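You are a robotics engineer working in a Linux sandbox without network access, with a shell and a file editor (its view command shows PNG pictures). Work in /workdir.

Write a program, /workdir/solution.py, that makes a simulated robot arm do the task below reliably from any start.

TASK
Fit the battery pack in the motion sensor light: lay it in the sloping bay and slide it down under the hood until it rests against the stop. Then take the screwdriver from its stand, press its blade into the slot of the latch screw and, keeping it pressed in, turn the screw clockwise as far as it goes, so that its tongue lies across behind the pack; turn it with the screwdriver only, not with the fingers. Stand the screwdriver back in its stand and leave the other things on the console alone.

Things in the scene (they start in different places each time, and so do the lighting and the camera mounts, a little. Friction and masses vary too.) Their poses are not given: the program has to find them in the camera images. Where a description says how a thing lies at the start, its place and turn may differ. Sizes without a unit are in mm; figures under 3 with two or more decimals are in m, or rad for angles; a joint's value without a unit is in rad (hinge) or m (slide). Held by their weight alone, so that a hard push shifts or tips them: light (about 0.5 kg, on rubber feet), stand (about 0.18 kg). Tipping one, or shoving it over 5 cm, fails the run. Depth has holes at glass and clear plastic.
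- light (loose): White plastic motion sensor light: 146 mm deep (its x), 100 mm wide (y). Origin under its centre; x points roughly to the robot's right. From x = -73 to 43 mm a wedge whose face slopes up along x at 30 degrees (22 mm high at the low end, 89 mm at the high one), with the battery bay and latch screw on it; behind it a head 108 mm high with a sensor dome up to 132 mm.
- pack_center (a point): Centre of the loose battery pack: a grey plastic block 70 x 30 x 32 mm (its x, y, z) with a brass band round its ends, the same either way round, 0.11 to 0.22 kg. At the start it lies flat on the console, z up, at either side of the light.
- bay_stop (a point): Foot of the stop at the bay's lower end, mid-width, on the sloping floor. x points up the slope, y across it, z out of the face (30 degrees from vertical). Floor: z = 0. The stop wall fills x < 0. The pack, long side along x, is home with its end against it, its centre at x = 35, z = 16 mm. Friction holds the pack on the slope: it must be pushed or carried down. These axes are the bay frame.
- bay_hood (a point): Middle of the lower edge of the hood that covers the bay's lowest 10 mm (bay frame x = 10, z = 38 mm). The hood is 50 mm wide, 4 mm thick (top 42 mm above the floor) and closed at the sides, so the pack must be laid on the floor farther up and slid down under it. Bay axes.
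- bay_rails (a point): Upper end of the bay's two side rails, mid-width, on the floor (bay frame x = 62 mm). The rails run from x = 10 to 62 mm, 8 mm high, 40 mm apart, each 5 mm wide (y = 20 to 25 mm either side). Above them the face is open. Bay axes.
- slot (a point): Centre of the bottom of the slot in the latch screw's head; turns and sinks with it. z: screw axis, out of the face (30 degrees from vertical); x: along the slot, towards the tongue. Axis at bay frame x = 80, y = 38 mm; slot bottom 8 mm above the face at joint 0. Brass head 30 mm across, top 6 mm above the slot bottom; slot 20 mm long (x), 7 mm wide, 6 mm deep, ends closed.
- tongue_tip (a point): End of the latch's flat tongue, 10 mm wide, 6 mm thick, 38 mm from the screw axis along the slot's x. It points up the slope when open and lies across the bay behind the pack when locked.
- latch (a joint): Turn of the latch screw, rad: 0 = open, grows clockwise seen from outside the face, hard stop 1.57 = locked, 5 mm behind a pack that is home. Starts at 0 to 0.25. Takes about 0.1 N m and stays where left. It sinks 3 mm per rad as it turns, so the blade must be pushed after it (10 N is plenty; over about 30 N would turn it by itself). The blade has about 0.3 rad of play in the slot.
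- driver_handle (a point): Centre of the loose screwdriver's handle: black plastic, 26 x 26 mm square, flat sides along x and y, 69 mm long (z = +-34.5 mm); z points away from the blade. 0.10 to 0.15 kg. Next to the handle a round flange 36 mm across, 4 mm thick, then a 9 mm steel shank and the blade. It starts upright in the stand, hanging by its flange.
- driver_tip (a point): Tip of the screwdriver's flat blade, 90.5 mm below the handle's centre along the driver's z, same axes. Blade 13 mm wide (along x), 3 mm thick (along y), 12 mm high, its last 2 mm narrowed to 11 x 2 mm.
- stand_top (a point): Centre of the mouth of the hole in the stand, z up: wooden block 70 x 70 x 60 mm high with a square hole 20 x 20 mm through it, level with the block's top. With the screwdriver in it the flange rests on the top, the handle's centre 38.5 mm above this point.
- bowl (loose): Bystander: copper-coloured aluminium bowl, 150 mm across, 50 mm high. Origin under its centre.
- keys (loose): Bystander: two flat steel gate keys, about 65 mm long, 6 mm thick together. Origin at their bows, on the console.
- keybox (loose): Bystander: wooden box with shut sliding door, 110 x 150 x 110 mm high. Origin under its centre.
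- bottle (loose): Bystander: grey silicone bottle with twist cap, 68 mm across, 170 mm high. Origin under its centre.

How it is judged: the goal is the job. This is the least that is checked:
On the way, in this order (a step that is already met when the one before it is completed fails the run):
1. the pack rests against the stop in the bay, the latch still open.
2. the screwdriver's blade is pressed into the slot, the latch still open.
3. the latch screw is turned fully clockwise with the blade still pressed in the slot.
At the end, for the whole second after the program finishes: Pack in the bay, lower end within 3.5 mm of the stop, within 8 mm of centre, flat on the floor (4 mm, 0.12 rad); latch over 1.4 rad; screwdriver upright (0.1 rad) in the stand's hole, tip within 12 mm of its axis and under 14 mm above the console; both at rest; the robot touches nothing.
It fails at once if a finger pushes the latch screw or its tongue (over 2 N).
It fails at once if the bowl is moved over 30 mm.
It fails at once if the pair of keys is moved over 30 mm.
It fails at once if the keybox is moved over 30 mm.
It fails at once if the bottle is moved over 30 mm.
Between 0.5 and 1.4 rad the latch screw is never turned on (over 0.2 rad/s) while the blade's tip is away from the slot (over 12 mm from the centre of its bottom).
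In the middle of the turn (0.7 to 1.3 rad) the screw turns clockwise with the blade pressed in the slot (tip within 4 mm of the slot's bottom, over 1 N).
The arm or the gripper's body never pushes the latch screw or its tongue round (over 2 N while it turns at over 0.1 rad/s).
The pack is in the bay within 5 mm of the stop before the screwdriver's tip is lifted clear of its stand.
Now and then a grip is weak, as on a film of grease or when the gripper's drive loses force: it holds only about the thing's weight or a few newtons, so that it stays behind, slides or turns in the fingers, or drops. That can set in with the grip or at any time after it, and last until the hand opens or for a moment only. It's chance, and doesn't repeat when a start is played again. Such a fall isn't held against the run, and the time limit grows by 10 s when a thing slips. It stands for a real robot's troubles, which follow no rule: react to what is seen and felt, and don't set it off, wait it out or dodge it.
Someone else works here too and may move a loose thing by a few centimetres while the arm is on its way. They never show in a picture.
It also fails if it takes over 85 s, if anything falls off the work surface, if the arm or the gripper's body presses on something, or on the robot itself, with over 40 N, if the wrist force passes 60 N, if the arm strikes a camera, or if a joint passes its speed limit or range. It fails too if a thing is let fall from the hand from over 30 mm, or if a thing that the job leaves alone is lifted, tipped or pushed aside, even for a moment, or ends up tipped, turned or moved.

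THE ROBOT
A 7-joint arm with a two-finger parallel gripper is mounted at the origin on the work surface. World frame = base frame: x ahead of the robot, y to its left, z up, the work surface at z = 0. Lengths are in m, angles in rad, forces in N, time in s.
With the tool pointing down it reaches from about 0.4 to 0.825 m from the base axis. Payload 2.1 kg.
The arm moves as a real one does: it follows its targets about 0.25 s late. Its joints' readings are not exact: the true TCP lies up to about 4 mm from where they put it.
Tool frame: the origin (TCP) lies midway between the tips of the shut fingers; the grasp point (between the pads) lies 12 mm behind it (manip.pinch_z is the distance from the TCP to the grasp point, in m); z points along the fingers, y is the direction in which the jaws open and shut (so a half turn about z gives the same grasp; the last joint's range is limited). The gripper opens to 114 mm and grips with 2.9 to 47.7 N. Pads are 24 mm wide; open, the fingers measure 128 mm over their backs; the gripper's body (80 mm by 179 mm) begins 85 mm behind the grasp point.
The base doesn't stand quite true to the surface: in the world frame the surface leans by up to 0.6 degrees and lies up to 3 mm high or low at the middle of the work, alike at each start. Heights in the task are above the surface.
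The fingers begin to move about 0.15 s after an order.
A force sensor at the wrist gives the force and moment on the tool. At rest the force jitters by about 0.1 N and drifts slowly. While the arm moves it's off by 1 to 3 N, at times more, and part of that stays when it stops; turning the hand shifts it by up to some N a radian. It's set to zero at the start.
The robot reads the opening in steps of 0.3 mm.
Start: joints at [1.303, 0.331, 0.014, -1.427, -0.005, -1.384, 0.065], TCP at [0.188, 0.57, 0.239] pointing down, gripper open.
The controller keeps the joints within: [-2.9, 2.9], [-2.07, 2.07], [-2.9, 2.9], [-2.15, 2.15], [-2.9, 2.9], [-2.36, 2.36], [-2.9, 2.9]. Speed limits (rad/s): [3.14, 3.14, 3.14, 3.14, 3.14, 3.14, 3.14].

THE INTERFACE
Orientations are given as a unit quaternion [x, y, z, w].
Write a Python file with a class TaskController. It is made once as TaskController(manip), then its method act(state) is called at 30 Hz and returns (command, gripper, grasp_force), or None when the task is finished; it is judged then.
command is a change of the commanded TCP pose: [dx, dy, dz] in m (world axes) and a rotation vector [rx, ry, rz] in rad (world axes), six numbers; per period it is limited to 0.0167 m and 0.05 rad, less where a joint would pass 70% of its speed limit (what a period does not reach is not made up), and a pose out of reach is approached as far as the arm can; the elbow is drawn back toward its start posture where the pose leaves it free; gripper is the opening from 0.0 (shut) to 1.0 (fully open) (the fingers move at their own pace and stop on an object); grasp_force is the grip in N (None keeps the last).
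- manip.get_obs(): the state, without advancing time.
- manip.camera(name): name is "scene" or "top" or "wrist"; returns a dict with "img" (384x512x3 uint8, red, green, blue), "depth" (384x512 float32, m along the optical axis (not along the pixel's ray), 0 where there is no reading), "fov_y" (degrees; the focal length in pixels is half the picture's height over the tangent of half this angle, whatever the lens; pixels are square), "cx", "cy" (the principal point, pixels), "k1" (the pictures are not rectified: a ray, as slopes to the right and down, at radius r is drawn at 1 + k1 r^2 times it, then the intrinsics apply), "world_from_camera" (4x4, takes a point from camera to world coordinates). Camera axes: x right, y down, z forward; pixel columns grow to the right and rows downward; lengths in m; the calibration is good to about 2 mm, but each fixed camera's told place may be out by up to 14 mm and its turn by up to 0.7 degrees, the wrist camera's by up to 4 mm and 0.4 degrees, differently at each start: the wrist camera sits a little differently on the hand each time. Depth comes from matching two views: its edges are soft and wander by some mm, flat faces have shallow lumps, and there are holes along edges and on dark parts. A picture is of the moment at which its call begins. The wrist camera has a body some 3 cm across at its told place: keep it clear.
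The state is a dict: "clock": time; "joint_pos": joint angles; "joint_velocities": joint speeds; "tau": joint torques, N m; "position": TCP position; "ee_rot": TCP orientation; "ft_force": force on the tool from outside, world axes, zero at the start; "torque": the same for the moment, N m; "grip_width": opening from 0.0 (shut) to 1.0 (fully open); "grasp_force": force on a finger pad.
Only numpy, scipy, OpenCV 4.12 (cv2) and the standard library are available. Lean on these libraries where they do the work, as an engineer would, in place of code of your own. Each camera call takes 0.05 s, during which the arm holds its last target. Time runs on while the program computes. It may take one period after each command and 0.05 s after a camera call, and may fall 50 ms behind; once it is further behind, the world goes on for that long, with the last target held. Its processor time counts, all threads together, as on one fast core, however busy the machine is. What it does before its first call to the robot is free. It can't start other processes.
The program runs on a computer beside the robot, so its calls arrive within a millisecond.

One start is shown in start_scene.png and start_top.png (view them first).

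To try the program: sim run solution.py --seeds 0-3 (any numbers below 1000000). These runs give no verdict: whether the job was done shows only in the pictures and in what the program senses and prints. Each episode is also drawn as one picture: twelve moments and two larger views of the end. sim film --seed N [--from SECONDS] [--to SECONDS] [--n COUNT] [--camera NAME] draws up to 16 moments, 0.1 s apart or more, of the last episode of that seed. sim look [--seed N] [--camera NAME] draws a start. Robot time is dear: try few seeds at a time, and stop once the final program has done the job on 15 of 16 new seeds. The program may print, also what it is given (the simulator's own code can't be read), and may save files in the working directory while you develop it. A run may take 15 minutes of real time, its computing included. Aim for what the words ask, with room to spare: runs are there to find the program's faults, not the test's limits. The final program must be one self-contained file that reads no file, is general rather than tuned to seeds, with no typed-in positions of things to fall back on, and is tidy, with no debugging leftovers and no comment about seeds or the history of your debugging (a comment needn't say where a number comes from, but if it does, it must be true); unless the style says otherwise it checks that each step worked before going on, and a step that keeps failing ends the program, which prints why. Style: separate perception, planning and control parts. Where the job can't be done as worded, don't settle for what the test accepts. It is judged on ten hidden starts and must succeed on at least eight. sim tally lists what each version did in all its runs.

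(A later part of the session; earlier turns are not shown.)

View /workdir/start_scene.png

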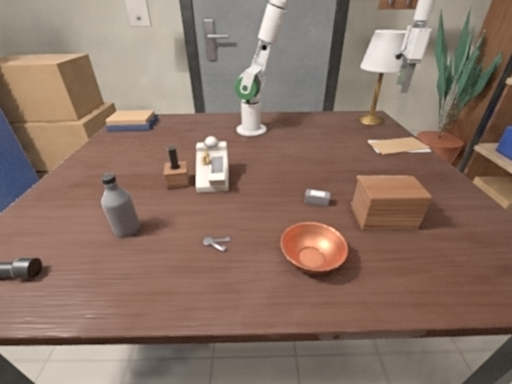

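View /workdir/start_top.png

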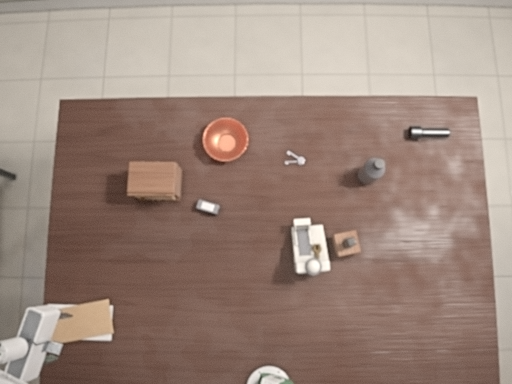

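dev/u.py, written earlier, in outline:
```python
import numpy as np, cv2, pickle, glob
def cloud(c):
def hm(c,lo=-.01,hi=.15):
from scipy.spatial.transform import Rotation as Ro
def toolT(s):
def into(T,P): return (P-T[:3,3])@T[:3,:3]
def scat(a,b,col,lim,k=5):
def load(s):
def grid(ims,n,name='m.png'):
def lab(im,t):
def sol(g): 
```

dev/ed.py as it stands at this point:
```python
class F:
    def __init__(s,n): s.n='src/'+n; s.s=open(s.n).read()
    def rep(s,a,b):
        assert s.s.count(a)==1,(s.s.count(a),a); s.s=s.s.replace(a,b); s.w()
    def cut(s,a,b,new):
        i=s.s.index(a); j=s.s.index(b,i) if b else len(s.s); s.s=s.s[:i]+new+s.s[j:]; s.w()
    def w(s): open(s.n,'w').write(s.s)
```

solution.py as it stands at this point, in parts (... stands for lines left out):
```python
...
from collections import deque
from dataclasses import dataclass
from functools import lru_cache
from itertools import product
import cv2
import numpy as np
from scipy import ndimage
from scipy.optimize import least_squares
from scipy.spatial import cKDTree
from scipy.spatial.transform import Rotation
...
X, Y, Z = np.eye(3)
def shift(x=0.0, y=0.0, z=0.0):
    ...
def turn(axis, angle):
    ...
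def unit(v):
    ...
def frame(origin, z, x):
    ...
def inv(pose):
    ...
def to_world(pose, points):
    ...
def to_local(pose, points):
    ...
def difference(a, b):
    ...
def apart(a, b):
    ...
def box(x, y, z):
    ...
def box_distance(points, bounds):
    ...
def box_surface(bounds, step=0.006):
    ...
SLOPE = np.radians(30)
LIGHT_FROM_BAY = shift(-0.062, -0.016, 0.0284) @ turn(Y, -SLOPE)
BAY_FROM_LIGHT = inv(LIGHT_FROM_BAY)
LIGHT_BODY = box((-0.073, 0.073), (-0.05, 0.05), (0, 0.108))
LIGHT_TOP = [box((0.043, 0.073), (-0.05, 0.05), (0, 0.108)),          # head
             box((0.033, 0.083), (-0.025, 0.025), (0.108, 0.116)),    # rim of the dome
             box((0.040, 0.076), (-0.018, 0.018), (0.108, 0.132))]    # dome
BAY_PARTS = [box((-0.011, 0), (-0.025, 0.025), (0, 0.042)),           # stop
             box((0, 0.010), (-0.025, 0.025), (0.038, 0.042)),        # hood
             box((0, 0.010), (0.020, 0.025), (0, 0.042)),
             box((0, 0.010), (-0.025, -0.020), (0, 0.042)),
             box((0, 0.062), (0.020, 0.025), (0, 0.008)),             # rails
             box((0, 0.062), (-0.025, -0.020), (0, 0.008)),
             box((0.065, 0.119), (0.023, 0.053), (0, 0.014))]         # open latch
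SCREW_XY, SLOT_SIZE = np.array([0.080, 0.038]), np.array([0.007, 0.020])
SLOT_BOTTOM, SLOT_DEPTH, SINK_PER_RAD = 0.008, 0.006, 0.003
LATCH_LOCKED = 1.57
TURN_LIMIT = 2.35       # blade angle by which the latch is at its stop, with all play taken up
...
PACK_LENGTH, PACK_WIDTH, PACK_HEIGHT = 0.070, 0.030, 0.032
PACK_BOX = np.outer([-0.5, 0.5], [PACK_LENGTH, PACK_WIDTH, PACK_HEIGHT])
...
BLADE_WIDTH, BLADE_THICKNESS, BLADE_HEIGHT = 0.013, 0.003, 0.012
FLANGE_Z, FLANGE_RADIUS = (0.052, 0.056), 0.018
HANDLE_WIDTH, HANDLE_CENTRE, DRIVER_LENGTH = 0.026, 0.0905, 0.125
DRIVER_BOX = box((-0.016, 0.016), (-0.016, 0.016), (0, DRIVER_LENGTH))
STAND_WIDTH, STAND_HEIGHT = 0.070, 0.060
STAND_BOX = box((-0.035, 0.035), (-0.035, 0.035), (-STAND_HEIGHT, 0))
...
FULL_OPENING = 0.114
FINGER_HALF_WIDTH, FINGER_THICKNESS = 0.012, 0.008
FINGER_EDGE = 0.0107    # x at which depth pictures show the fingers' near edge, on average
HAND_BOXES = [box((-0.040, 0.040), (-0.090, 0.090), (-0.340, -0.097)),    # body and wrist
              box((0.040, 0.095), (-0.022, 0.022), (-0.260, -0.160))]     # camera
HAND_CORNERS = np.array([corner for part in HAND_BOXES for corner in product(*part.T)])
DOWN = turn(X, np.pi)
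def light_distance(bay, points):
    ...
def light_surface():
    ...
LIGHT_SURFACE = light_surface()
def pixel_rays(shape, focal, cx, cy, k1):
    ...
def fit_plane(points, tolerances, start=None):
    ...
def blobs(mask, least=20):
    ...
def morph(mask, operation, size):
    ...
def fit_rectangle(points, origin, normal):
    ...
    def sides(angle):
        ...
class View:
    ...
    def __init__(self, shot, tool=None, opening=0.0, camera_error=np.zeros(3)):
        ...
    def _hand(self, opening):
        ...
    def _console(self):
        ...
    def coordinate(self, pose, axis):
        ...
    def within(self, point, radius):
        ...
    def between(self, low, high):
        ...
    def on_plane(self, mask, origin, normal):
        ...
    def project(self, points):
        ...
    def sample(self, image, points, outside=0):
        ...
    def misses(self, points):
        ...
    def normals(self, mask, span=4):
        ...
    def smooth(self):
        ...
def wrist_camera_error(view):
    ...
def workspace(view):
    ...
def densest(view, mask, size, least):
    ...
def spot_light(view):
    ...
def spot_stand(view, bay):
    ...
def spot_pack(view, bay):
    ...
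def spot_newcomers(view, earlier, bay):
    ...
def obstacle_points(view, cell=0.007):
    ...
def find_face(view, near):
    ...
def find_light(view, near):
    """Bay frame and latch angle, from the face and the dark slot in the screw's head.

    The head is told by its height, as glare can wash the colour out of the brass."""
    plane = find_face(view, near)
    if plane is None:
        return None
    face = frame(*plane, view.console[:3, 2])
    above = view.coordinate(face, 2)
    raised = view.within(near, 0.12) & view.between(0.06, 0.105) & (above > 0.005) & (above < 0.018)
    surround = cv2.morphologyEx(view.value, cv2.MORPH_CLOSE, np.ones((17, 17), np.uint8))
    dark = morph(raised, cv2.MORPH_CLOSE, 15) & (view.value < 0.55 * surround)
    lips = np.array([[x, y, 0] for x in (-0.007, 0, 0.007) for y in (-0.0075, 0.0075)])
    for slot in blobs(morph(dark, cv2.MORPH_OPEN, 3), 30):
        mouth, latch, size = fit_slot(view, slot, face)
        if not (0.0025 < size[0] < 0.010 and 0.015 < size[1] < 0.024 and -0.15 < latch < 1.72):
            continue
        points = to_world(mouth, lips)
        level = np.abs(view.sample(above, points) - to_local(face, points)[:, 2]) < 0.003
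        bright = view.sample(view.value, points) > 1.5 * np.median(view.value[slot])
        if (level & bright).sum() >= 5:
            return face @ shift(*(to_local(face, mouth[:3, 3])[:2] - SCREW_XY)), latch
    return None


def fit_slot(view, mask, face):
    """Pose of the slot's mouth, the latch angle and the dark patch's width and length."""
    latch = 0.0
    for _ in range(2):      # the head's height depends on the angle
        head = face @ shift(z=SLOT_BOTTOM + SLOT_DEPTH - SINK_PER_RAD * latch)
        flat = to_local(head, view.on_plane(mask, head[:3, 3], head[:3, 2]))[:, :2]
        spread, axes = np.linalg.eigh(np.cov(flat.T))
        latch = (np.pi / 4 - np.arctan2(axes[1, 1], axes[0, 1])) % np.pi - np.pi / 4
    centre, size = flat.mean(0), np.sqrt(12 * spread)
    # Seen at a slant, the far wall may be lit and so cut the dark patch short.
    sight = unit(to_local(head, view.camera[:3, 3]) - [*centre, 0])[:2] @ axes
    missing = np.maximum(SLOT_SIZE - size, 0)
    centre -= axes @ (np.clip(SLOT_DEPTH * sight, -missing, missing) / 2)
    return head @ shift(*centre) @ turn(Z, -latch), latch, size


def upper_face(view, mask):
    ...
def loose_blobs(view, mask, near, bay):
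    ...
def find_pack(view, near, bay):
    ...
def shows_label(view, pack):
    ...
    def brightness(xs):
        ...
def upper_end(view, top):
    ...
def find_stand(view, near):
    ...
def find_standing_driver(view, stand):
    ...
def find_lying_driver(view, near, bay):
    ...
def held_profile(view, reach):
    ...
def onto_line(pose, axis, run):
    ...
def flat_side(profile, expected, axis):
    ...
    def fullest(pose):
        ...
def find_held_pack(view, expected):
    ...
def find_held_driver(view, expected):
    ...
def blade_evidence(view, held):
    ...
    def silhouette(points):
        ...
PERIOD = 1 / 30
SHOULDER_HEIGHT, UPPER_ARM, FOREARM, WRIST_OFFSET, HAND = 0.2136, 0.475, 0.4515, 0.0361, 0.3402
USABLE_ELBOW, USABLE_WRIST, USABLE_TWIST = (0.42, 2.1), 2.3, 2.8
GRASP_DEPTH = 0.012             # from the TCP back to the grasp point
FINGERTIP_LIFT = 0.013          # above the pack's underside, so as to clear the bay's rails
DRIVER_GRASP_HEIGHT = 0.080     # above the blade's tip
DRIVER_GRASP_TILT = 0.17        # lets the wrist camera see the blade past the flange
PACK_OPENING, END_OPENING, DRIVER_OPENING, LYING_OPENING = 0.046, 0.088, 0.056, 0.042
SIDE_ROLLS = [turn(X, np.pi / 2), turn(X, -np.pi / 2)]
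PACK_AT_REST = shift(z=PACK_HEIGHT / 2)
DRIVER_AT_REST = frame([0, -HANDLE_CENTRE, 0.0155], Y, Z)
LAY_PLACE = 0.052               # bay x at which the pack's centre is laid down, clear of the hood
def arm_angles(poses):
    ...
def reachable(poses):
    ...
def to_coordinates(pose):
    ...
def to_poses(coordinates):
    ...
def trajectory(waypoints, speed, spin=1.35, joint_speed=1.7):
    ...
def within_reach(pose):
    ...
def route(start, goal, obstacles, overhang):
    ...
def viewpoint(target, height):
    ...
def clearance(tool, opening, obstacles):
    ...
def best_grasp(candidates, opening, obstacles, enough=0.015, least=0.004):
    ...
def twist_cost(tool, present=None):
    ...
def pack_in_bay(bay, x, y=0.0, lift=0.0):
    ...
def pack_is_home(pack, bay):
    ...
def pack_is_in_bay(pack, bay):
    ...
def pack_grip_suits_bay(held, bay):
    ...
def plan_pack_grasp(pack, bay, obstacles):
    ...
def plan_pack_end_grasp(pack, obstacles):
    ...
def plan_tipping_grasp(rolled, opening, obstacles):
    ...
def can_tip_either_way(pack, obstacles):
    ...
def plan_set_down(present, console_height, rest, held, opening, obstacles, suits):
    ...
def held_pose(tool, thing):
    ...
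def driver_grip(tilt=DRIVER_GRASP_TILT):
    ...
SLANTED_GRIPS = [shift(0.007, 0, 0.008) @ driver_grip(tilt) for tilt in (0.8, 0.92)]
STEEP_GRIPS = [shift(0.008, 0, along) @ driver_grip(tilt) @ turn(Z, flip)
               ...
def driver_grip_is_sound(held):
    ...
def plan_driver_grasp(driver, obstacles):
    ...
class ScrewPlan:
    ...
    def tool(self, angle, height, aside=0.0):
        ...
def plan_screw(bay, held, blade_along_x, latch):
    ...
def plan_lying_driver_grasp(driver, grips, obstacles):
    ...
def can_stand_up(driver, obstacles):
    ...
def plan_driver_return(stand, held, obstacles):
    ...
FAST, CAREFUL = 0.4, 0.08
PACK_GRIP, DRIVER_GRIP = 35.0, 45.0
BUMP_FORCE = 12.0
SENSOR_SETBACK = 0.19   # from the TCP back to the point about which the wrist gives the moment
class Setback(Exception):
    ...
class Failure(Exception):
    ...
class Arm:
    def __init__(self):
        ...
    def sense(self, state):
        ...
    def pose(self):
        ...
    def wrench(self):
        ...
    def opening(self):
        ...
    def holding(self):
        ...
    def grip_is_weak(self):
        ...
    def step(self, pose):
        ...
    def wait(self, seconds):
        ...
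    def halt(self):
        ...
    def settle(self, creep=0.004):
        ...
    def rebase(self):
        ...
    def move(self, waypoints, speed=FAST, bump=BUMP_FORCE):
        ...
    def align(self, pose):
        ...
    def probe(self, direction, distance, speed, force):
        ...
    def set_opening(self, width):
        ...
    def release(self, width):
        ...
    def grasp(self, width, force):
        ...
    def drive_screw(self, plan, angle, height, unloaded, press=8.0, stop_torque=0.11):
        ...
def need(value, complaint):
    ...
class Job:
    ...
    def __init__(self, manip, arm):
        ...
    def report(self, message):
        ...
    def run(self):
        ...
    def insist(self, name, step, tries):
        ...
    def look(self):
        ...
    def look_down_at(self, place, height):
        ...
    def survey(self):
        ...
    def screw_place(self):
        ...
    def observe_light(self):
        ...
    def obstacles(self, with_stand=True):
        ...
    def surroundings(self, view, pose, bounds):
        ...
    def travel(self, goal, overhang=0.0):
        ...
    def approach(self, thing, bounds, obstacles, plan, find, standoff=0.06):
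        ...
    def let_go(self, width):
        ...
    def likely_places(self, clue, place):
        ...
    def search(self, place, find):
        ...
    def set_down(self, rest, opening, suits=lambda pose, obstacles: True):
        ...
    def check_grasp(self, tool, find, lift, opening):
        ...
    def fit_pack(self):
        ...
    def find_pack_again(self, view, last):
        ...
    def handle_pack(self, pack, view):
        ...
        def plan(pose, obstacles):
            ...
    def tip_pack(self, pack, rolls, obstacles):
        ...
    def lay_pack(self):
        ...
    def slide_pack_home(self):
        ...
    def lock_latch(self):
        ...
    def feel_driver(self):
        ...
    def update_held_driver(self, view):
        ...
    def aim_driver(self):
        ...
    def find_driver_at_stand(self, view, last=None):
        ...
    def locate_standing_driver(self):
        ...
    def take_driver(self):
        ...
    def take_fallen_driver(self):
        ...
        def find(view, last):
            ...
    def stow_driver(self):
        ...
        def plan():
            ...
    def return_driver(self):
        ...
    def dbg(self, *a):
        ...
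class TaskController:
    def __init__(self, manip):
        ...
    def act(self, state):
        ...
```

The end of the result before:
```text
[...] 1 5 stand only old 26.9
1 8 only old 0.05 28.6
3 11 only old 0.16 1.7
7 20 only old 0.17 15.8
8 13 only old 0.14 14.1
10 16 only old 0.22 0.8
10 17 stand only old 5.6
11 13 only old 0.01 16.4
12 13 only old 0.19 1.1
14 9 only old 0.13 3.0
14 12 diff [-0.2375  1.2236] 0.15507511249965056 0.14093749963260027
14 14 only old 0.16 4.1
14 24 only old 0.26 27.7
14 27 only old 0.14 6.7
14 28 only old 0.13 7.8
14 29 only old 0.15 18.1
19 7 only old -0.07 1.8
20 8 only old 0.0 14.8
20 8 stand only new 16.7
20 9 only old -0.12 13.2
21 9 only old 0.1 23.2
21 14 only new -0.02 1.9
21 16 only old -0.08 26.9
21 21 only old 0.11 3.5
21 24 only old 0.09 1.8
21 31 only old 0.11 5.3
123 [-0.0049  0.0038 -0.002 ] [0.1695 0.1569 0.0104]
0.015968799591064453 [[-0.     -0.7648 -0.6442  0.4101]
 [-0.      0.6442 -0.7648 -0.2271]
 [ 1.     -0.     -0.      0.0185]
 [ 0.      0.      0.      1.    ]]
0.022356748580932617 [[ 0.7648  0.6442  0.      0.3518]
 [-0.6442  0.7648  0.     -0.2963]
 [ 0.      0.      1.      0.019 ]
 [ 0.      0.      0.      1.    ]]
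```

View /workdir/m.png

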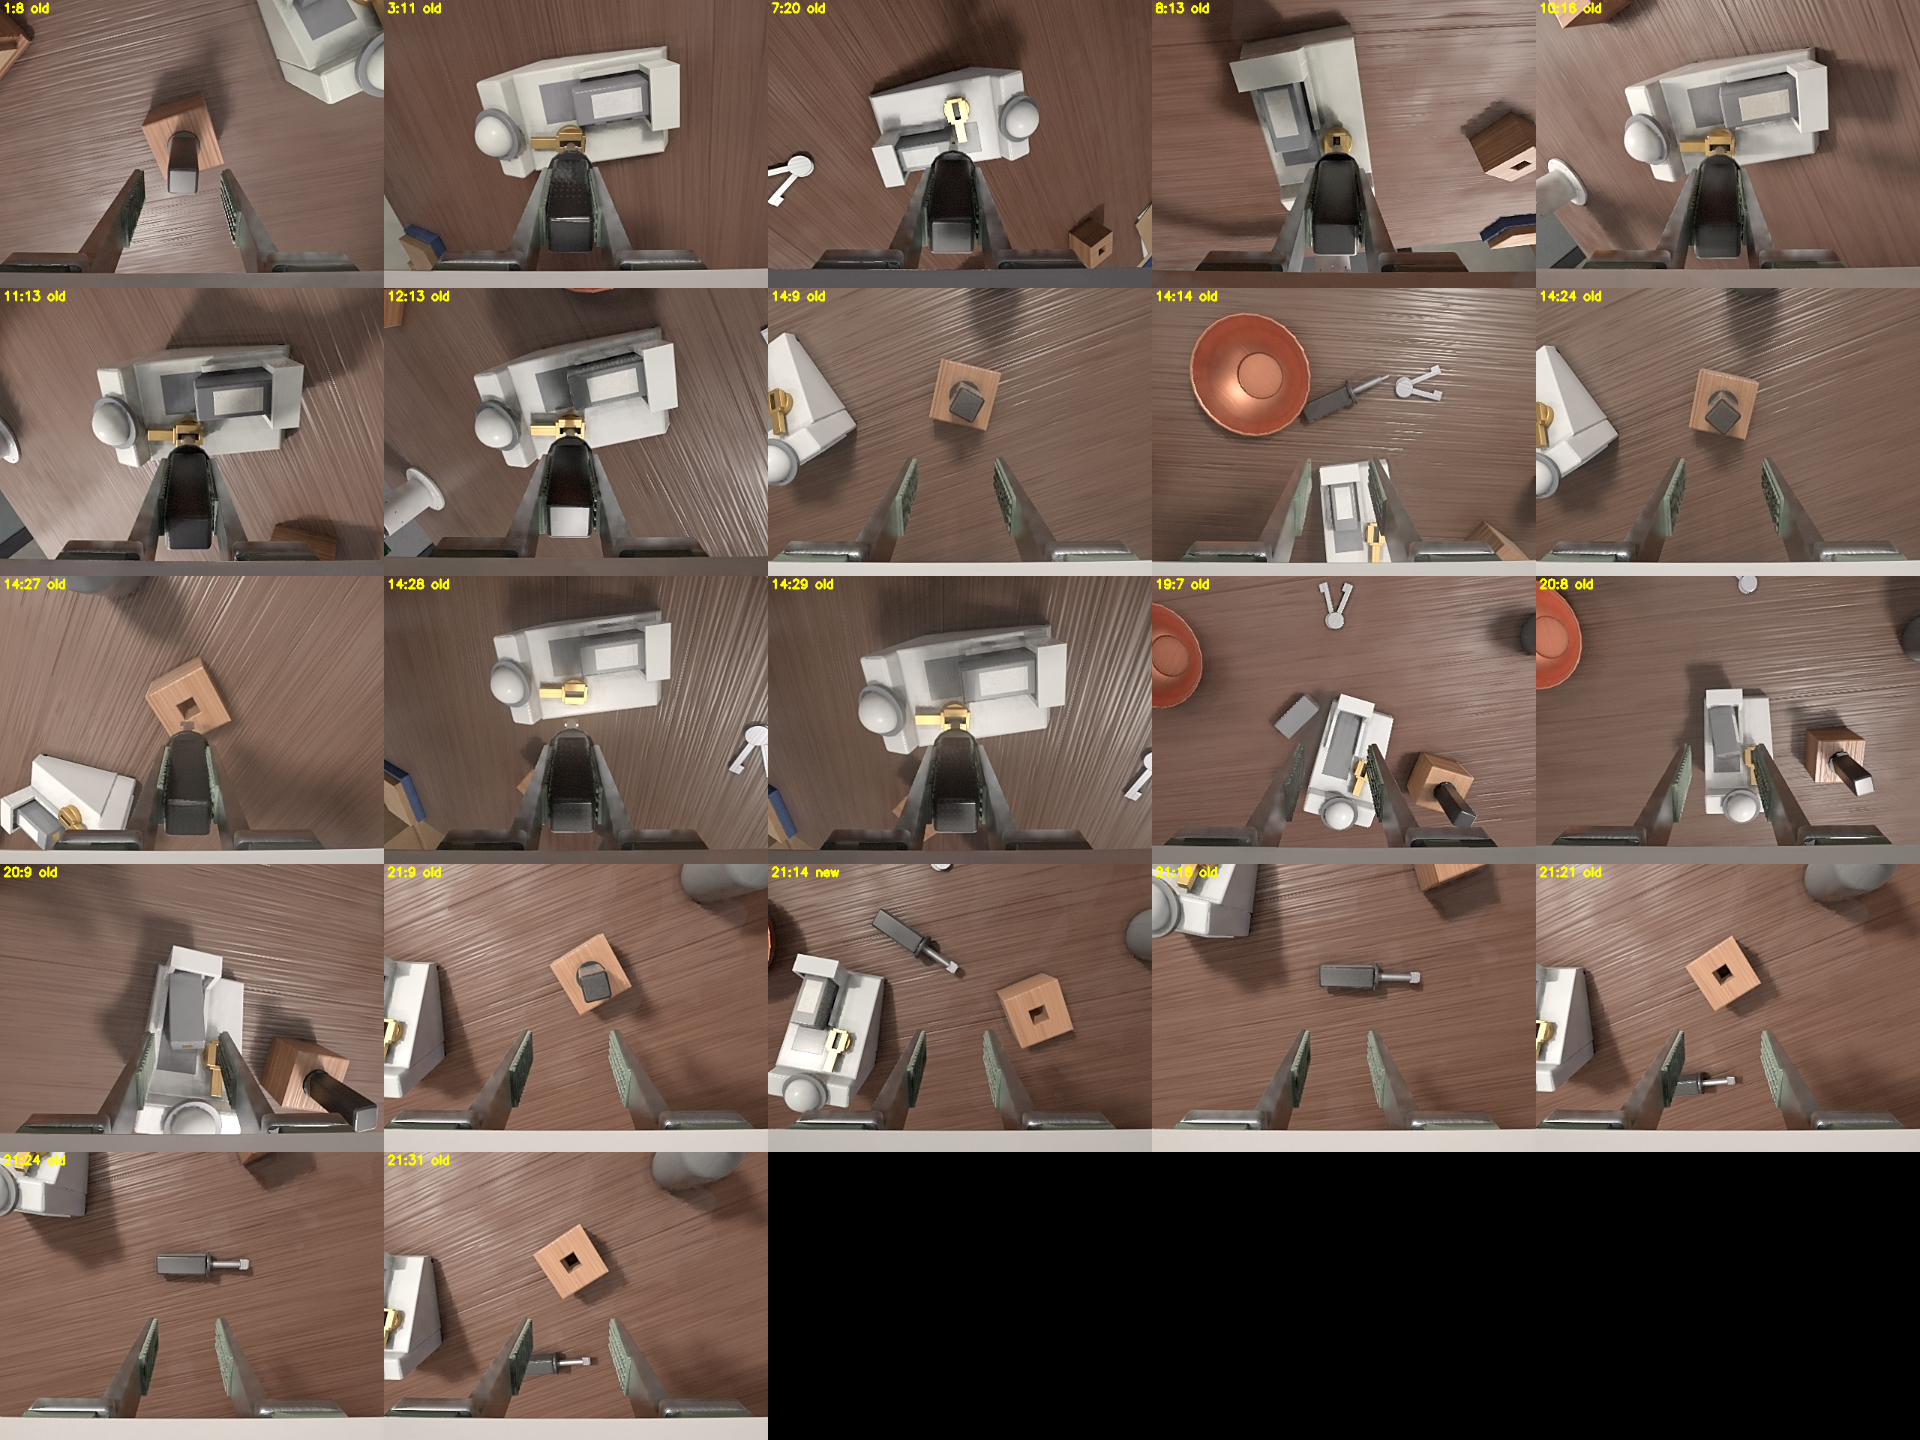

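```bash
cd /workdir; cat > dev/t8.py <<'E'
from u import *
sol(globals())
ims=[]
for s,i in((7,20),(14,28),(21,14),(14,12)):
    p=load(s)[1][i];v=V(p);c=v.project(to_world(p[3]['bay'],np.array([.08,.038,.012]))).round().astype(int)
    sl=np.s_[c[1]-30:c[1]+30,c[0]-30:c[0]+30]
    ims.append(cv2.resize(v.image[sl][...,::-1],(420,420),interpolation=cv2.INTER_NEAREST));print(s,i,v.value[c[1],c[0]-12:c[0]+12],v.value[c[1]-12:c[1]+12,c[0]],sep='\n')
grid(ims,4)
E
python3 dev/t8.py
```

View /workdir/m.png

```text
7
20
[255 255 255 255 255 255 255 255 255 148  90 119 123 125 122 126 121  93 255 255 255 255 255 255]
[ 85  98 101 106 106 107 110 110 114 115 118 118 123 122 128 127 133 129 107  48   4   0   0 255]
14
28
[254 237 200 174 176 178 179 180 178 179 186 187 188 189 196 204 207 226 235 238 238 241 243 245]
[190 150 130 188 213 220 219 217 229 218 225 230 188 139 151 152 137 120 109 105 119 255 255 255]
21
14
[255 255 255 255 255 255 221  20  21 101 121 158 165 154 247 255 255 255 255 255 255 255 255 128]
[213  15  51  90 102 104 108 113 123 131 147 167 165 157 156 139 134 159 249 255 255 255 255 255]
14
12
[160 161 161 157 198 255 118  98  94  89 123 164 169 167 167 163 192 255 242 187 189 195 180 172]
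[187 190 240 255 250 203 168 165 166 169 170 166 169 180 168 124  79  71  69  67  96 139 162 165]
```

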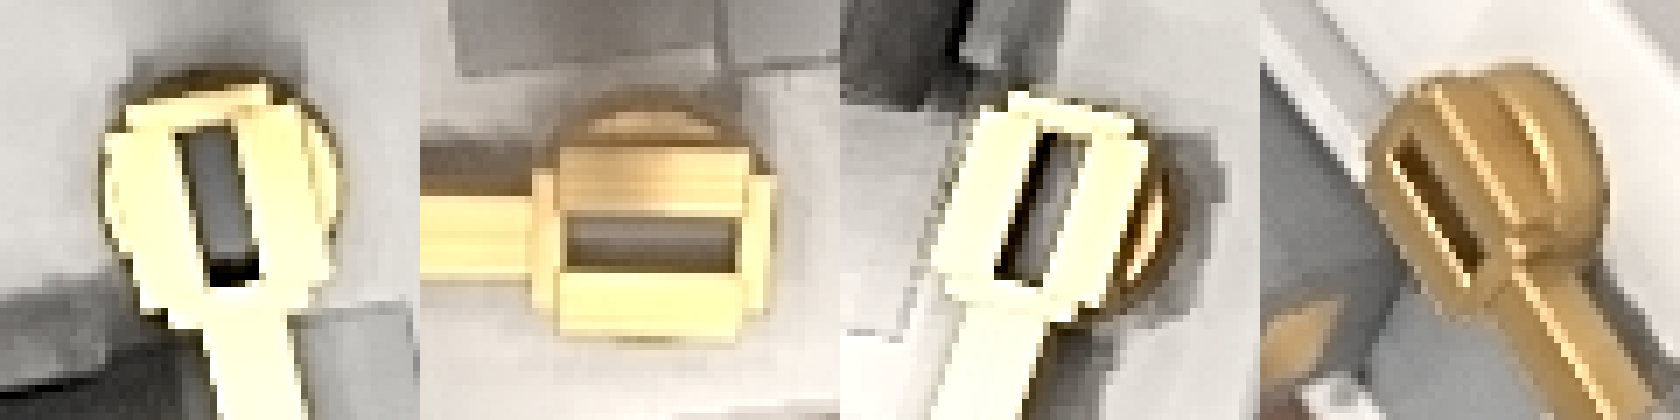

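```bash
cd /workdir; python3 - <<'E'
import sys;sys.path.insert(0,'dev')
from ed import F
f=F('b_perc.py')
f.cut("    dark = morph(raised","def fit_slot",'''    raised = morph(raised, cv2.MORPH_CLOSE, 15)
    lips = np.array([[x, y, 0] for x in (-0.007, 0, 0.007) for y in (-0.0075, 0.0075)])
    slots = []
    for share in (0.6, 0.72, 0.85):     # glare also lightens the slot
        for patch in blobs(morph(raised & (view.value < share * surround), cv2.MORPH_OPEN, 3), 30):
            mouth, latch, size = fit_slot(view, patch, face)
            misfit = np.abs(size - SLOT_SIZE)
            points = to_world(mouth, lips)
            level = np.abs(view.sample(above, points) - to_local(face, points)[:, 2]) < 0.003
            bright = view.sample(view.value, points) > 1.2 * np.median(view.value[patch])
            if np.all(misfit < [0.003, 0.0045]) and -0.15 < latch < 1.72 and (level & bright).sum() >= 5:
                slots.append((misfit.sum(), to_local(face, mouth[:3, 3])[:2], latch))
        if slots and min(slot[0] for slot in slots) < 0.002:
            break
    if not slots:
        return None
    _, centre, latch = min(slots, key=lambda slot: slot[0])
    return face @ shift(*(centre - SCREW_XY)), latch


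''')
E
cat src/*.py > solution.py; python3 dev/t7.py | tail -n +2 | head -45; cat > dev/t8.py <<'E'
from u import *
import time
sol(globals())
p=load(7)[1][20];v=V(p);near=to_world(p[3]['bay'],np.array([.08,.038,.012]));t=time.time();print(find_light(v,near),time.time()-t)
pl=find_face(v,near);face=frame(*pl,v.console[:3,2]);above=v.coordinate(face,2);c=v.project(near).round().astype(int)
print((above[c[1]-14:c[1]+15:2,c[0]-16:c[0]+17:2]*1000).round().astype(int))
E
python3 dev/t8.py
```

```text
1 5 stand only old 26.9
1 8 only old 0.05 28.6
1 14 diff [ 0.0055 -1.0611] 1.5774490812976394 1.602752392980701
3 11 only old 0.16 1.7
7 20 diff [ -2.9249 -15.4476] 0.17069791400674905 1.5810755587550753
8 13 only old 0.14 14.1
10 16 only old 0.22 0.8
10 17 stand only old 5.6
11 13 only old 0.01 16.4
12 13 only old 0.19 1.1
14 9 only old 0.13 3.0
14 12 diff [-0.3037  1.299 ] 0.15507511249965056 0.14238379916167743
14 14 only old 0.16 4.1
14 24 only old 0.26 27.7
14 27 only old 0.14 6.7
14 28 diff [ 0.0875 -2.3041] 0.13232942264616598 0.14738552558801876
14 29 only old 0.15 18.1
19 7 only old -0.07 1.8
20 8 only old 0.0 14.8
20 8 stand only new 16.7
20 9 only old -0.12 13.2
21 9 only old 0.1 23.2
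21 14 only new 0.04 0.8
21 16 only old -0.08 26.9
21 21 only old 0.11 3.5
21 24 only old 0.09 1.8
21 31 only old 0.11 5.3
125 [-0.0206 -0.1688  0.0097] [0.3305 1.4021 0.1265]
0.009723901748657227 [[-0.     -0.7648 -0.6442  0.4101]
 [-0.      0.6442 -0.7648 -0.2271]
 [ 1.     -0.     -0.      0.0185]
 [ 0.      0.      0.      1.    ]]
0.013115406036376953 [[ 0.7648  0.6442  0.      0.3518]
 [-0.6442  0.7648  0.     -0.2963]
 [ 0.      0.      1.      0.019 ]
 [ 0.      0.      0.      1.    ]]
(array([[-0.8273, -0.3042,  0.4723,  0.688 ],
       [ 0.2661, -0.9526, -0.1475, -0.1039],
       [ 0.4948,  0.0037,  0.869 ,  0.0315],
       [ 0.    ,  0.    ,  0.    ,  1.    ]]), np.float64(1.5810755587550753)) 0.02248668670654297
[[  3   5   9   8  10   9   9   7   6   7   9   9  11  10   8   3   1]
 [  3   7   8  10   9   8   6   4   4   6   9   9   8   9   9   6   3]
 [  2   7  10   9   9  10   6   3   4   4   7   8   9   9  10   7   5]
 [  2   7   9  11   9   9   6   4   3   4   7   9   9   9   9   7   5]
 [  2   6   8   9   9   8   6   2   2   4   7   9   8  11  10   7   5]
 [  2   7   9   9   9  10   7   4   3   3   7   9  10  10   9  10   5]
 [  3   7   9  10   9   9   6   5   3   4   4   7   9  10   9   9   4]
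 [  2   7   8   9   9   9   7   4   4   4   4   7   9   9  10   9   5]
 [  3   5   9   9   8   8   8   5   3   4   3   6   8   9  10  10   6]
 [ -1   4   8  10  10   9   8   6   4   3   3   4   7  10  10   9   6]
 [  0   2   7   9   8  10   8   6   5   3   3   6   7   9  11  11   7]
 [ -1   0   7  10  10   9 284   6   5   5   6   7   8   9   9   9   6]
 [  0   1   5   9   9   9  10   9   8   8   8   8   7  10   9   6   4]
 [  0   0   5  11  10  10  10   7   8   7   9   9  10   9   9   3   1]
 [  0   1   2   5   7   7   9   9   7   8   9   9  10   9   5   2   1]]
```

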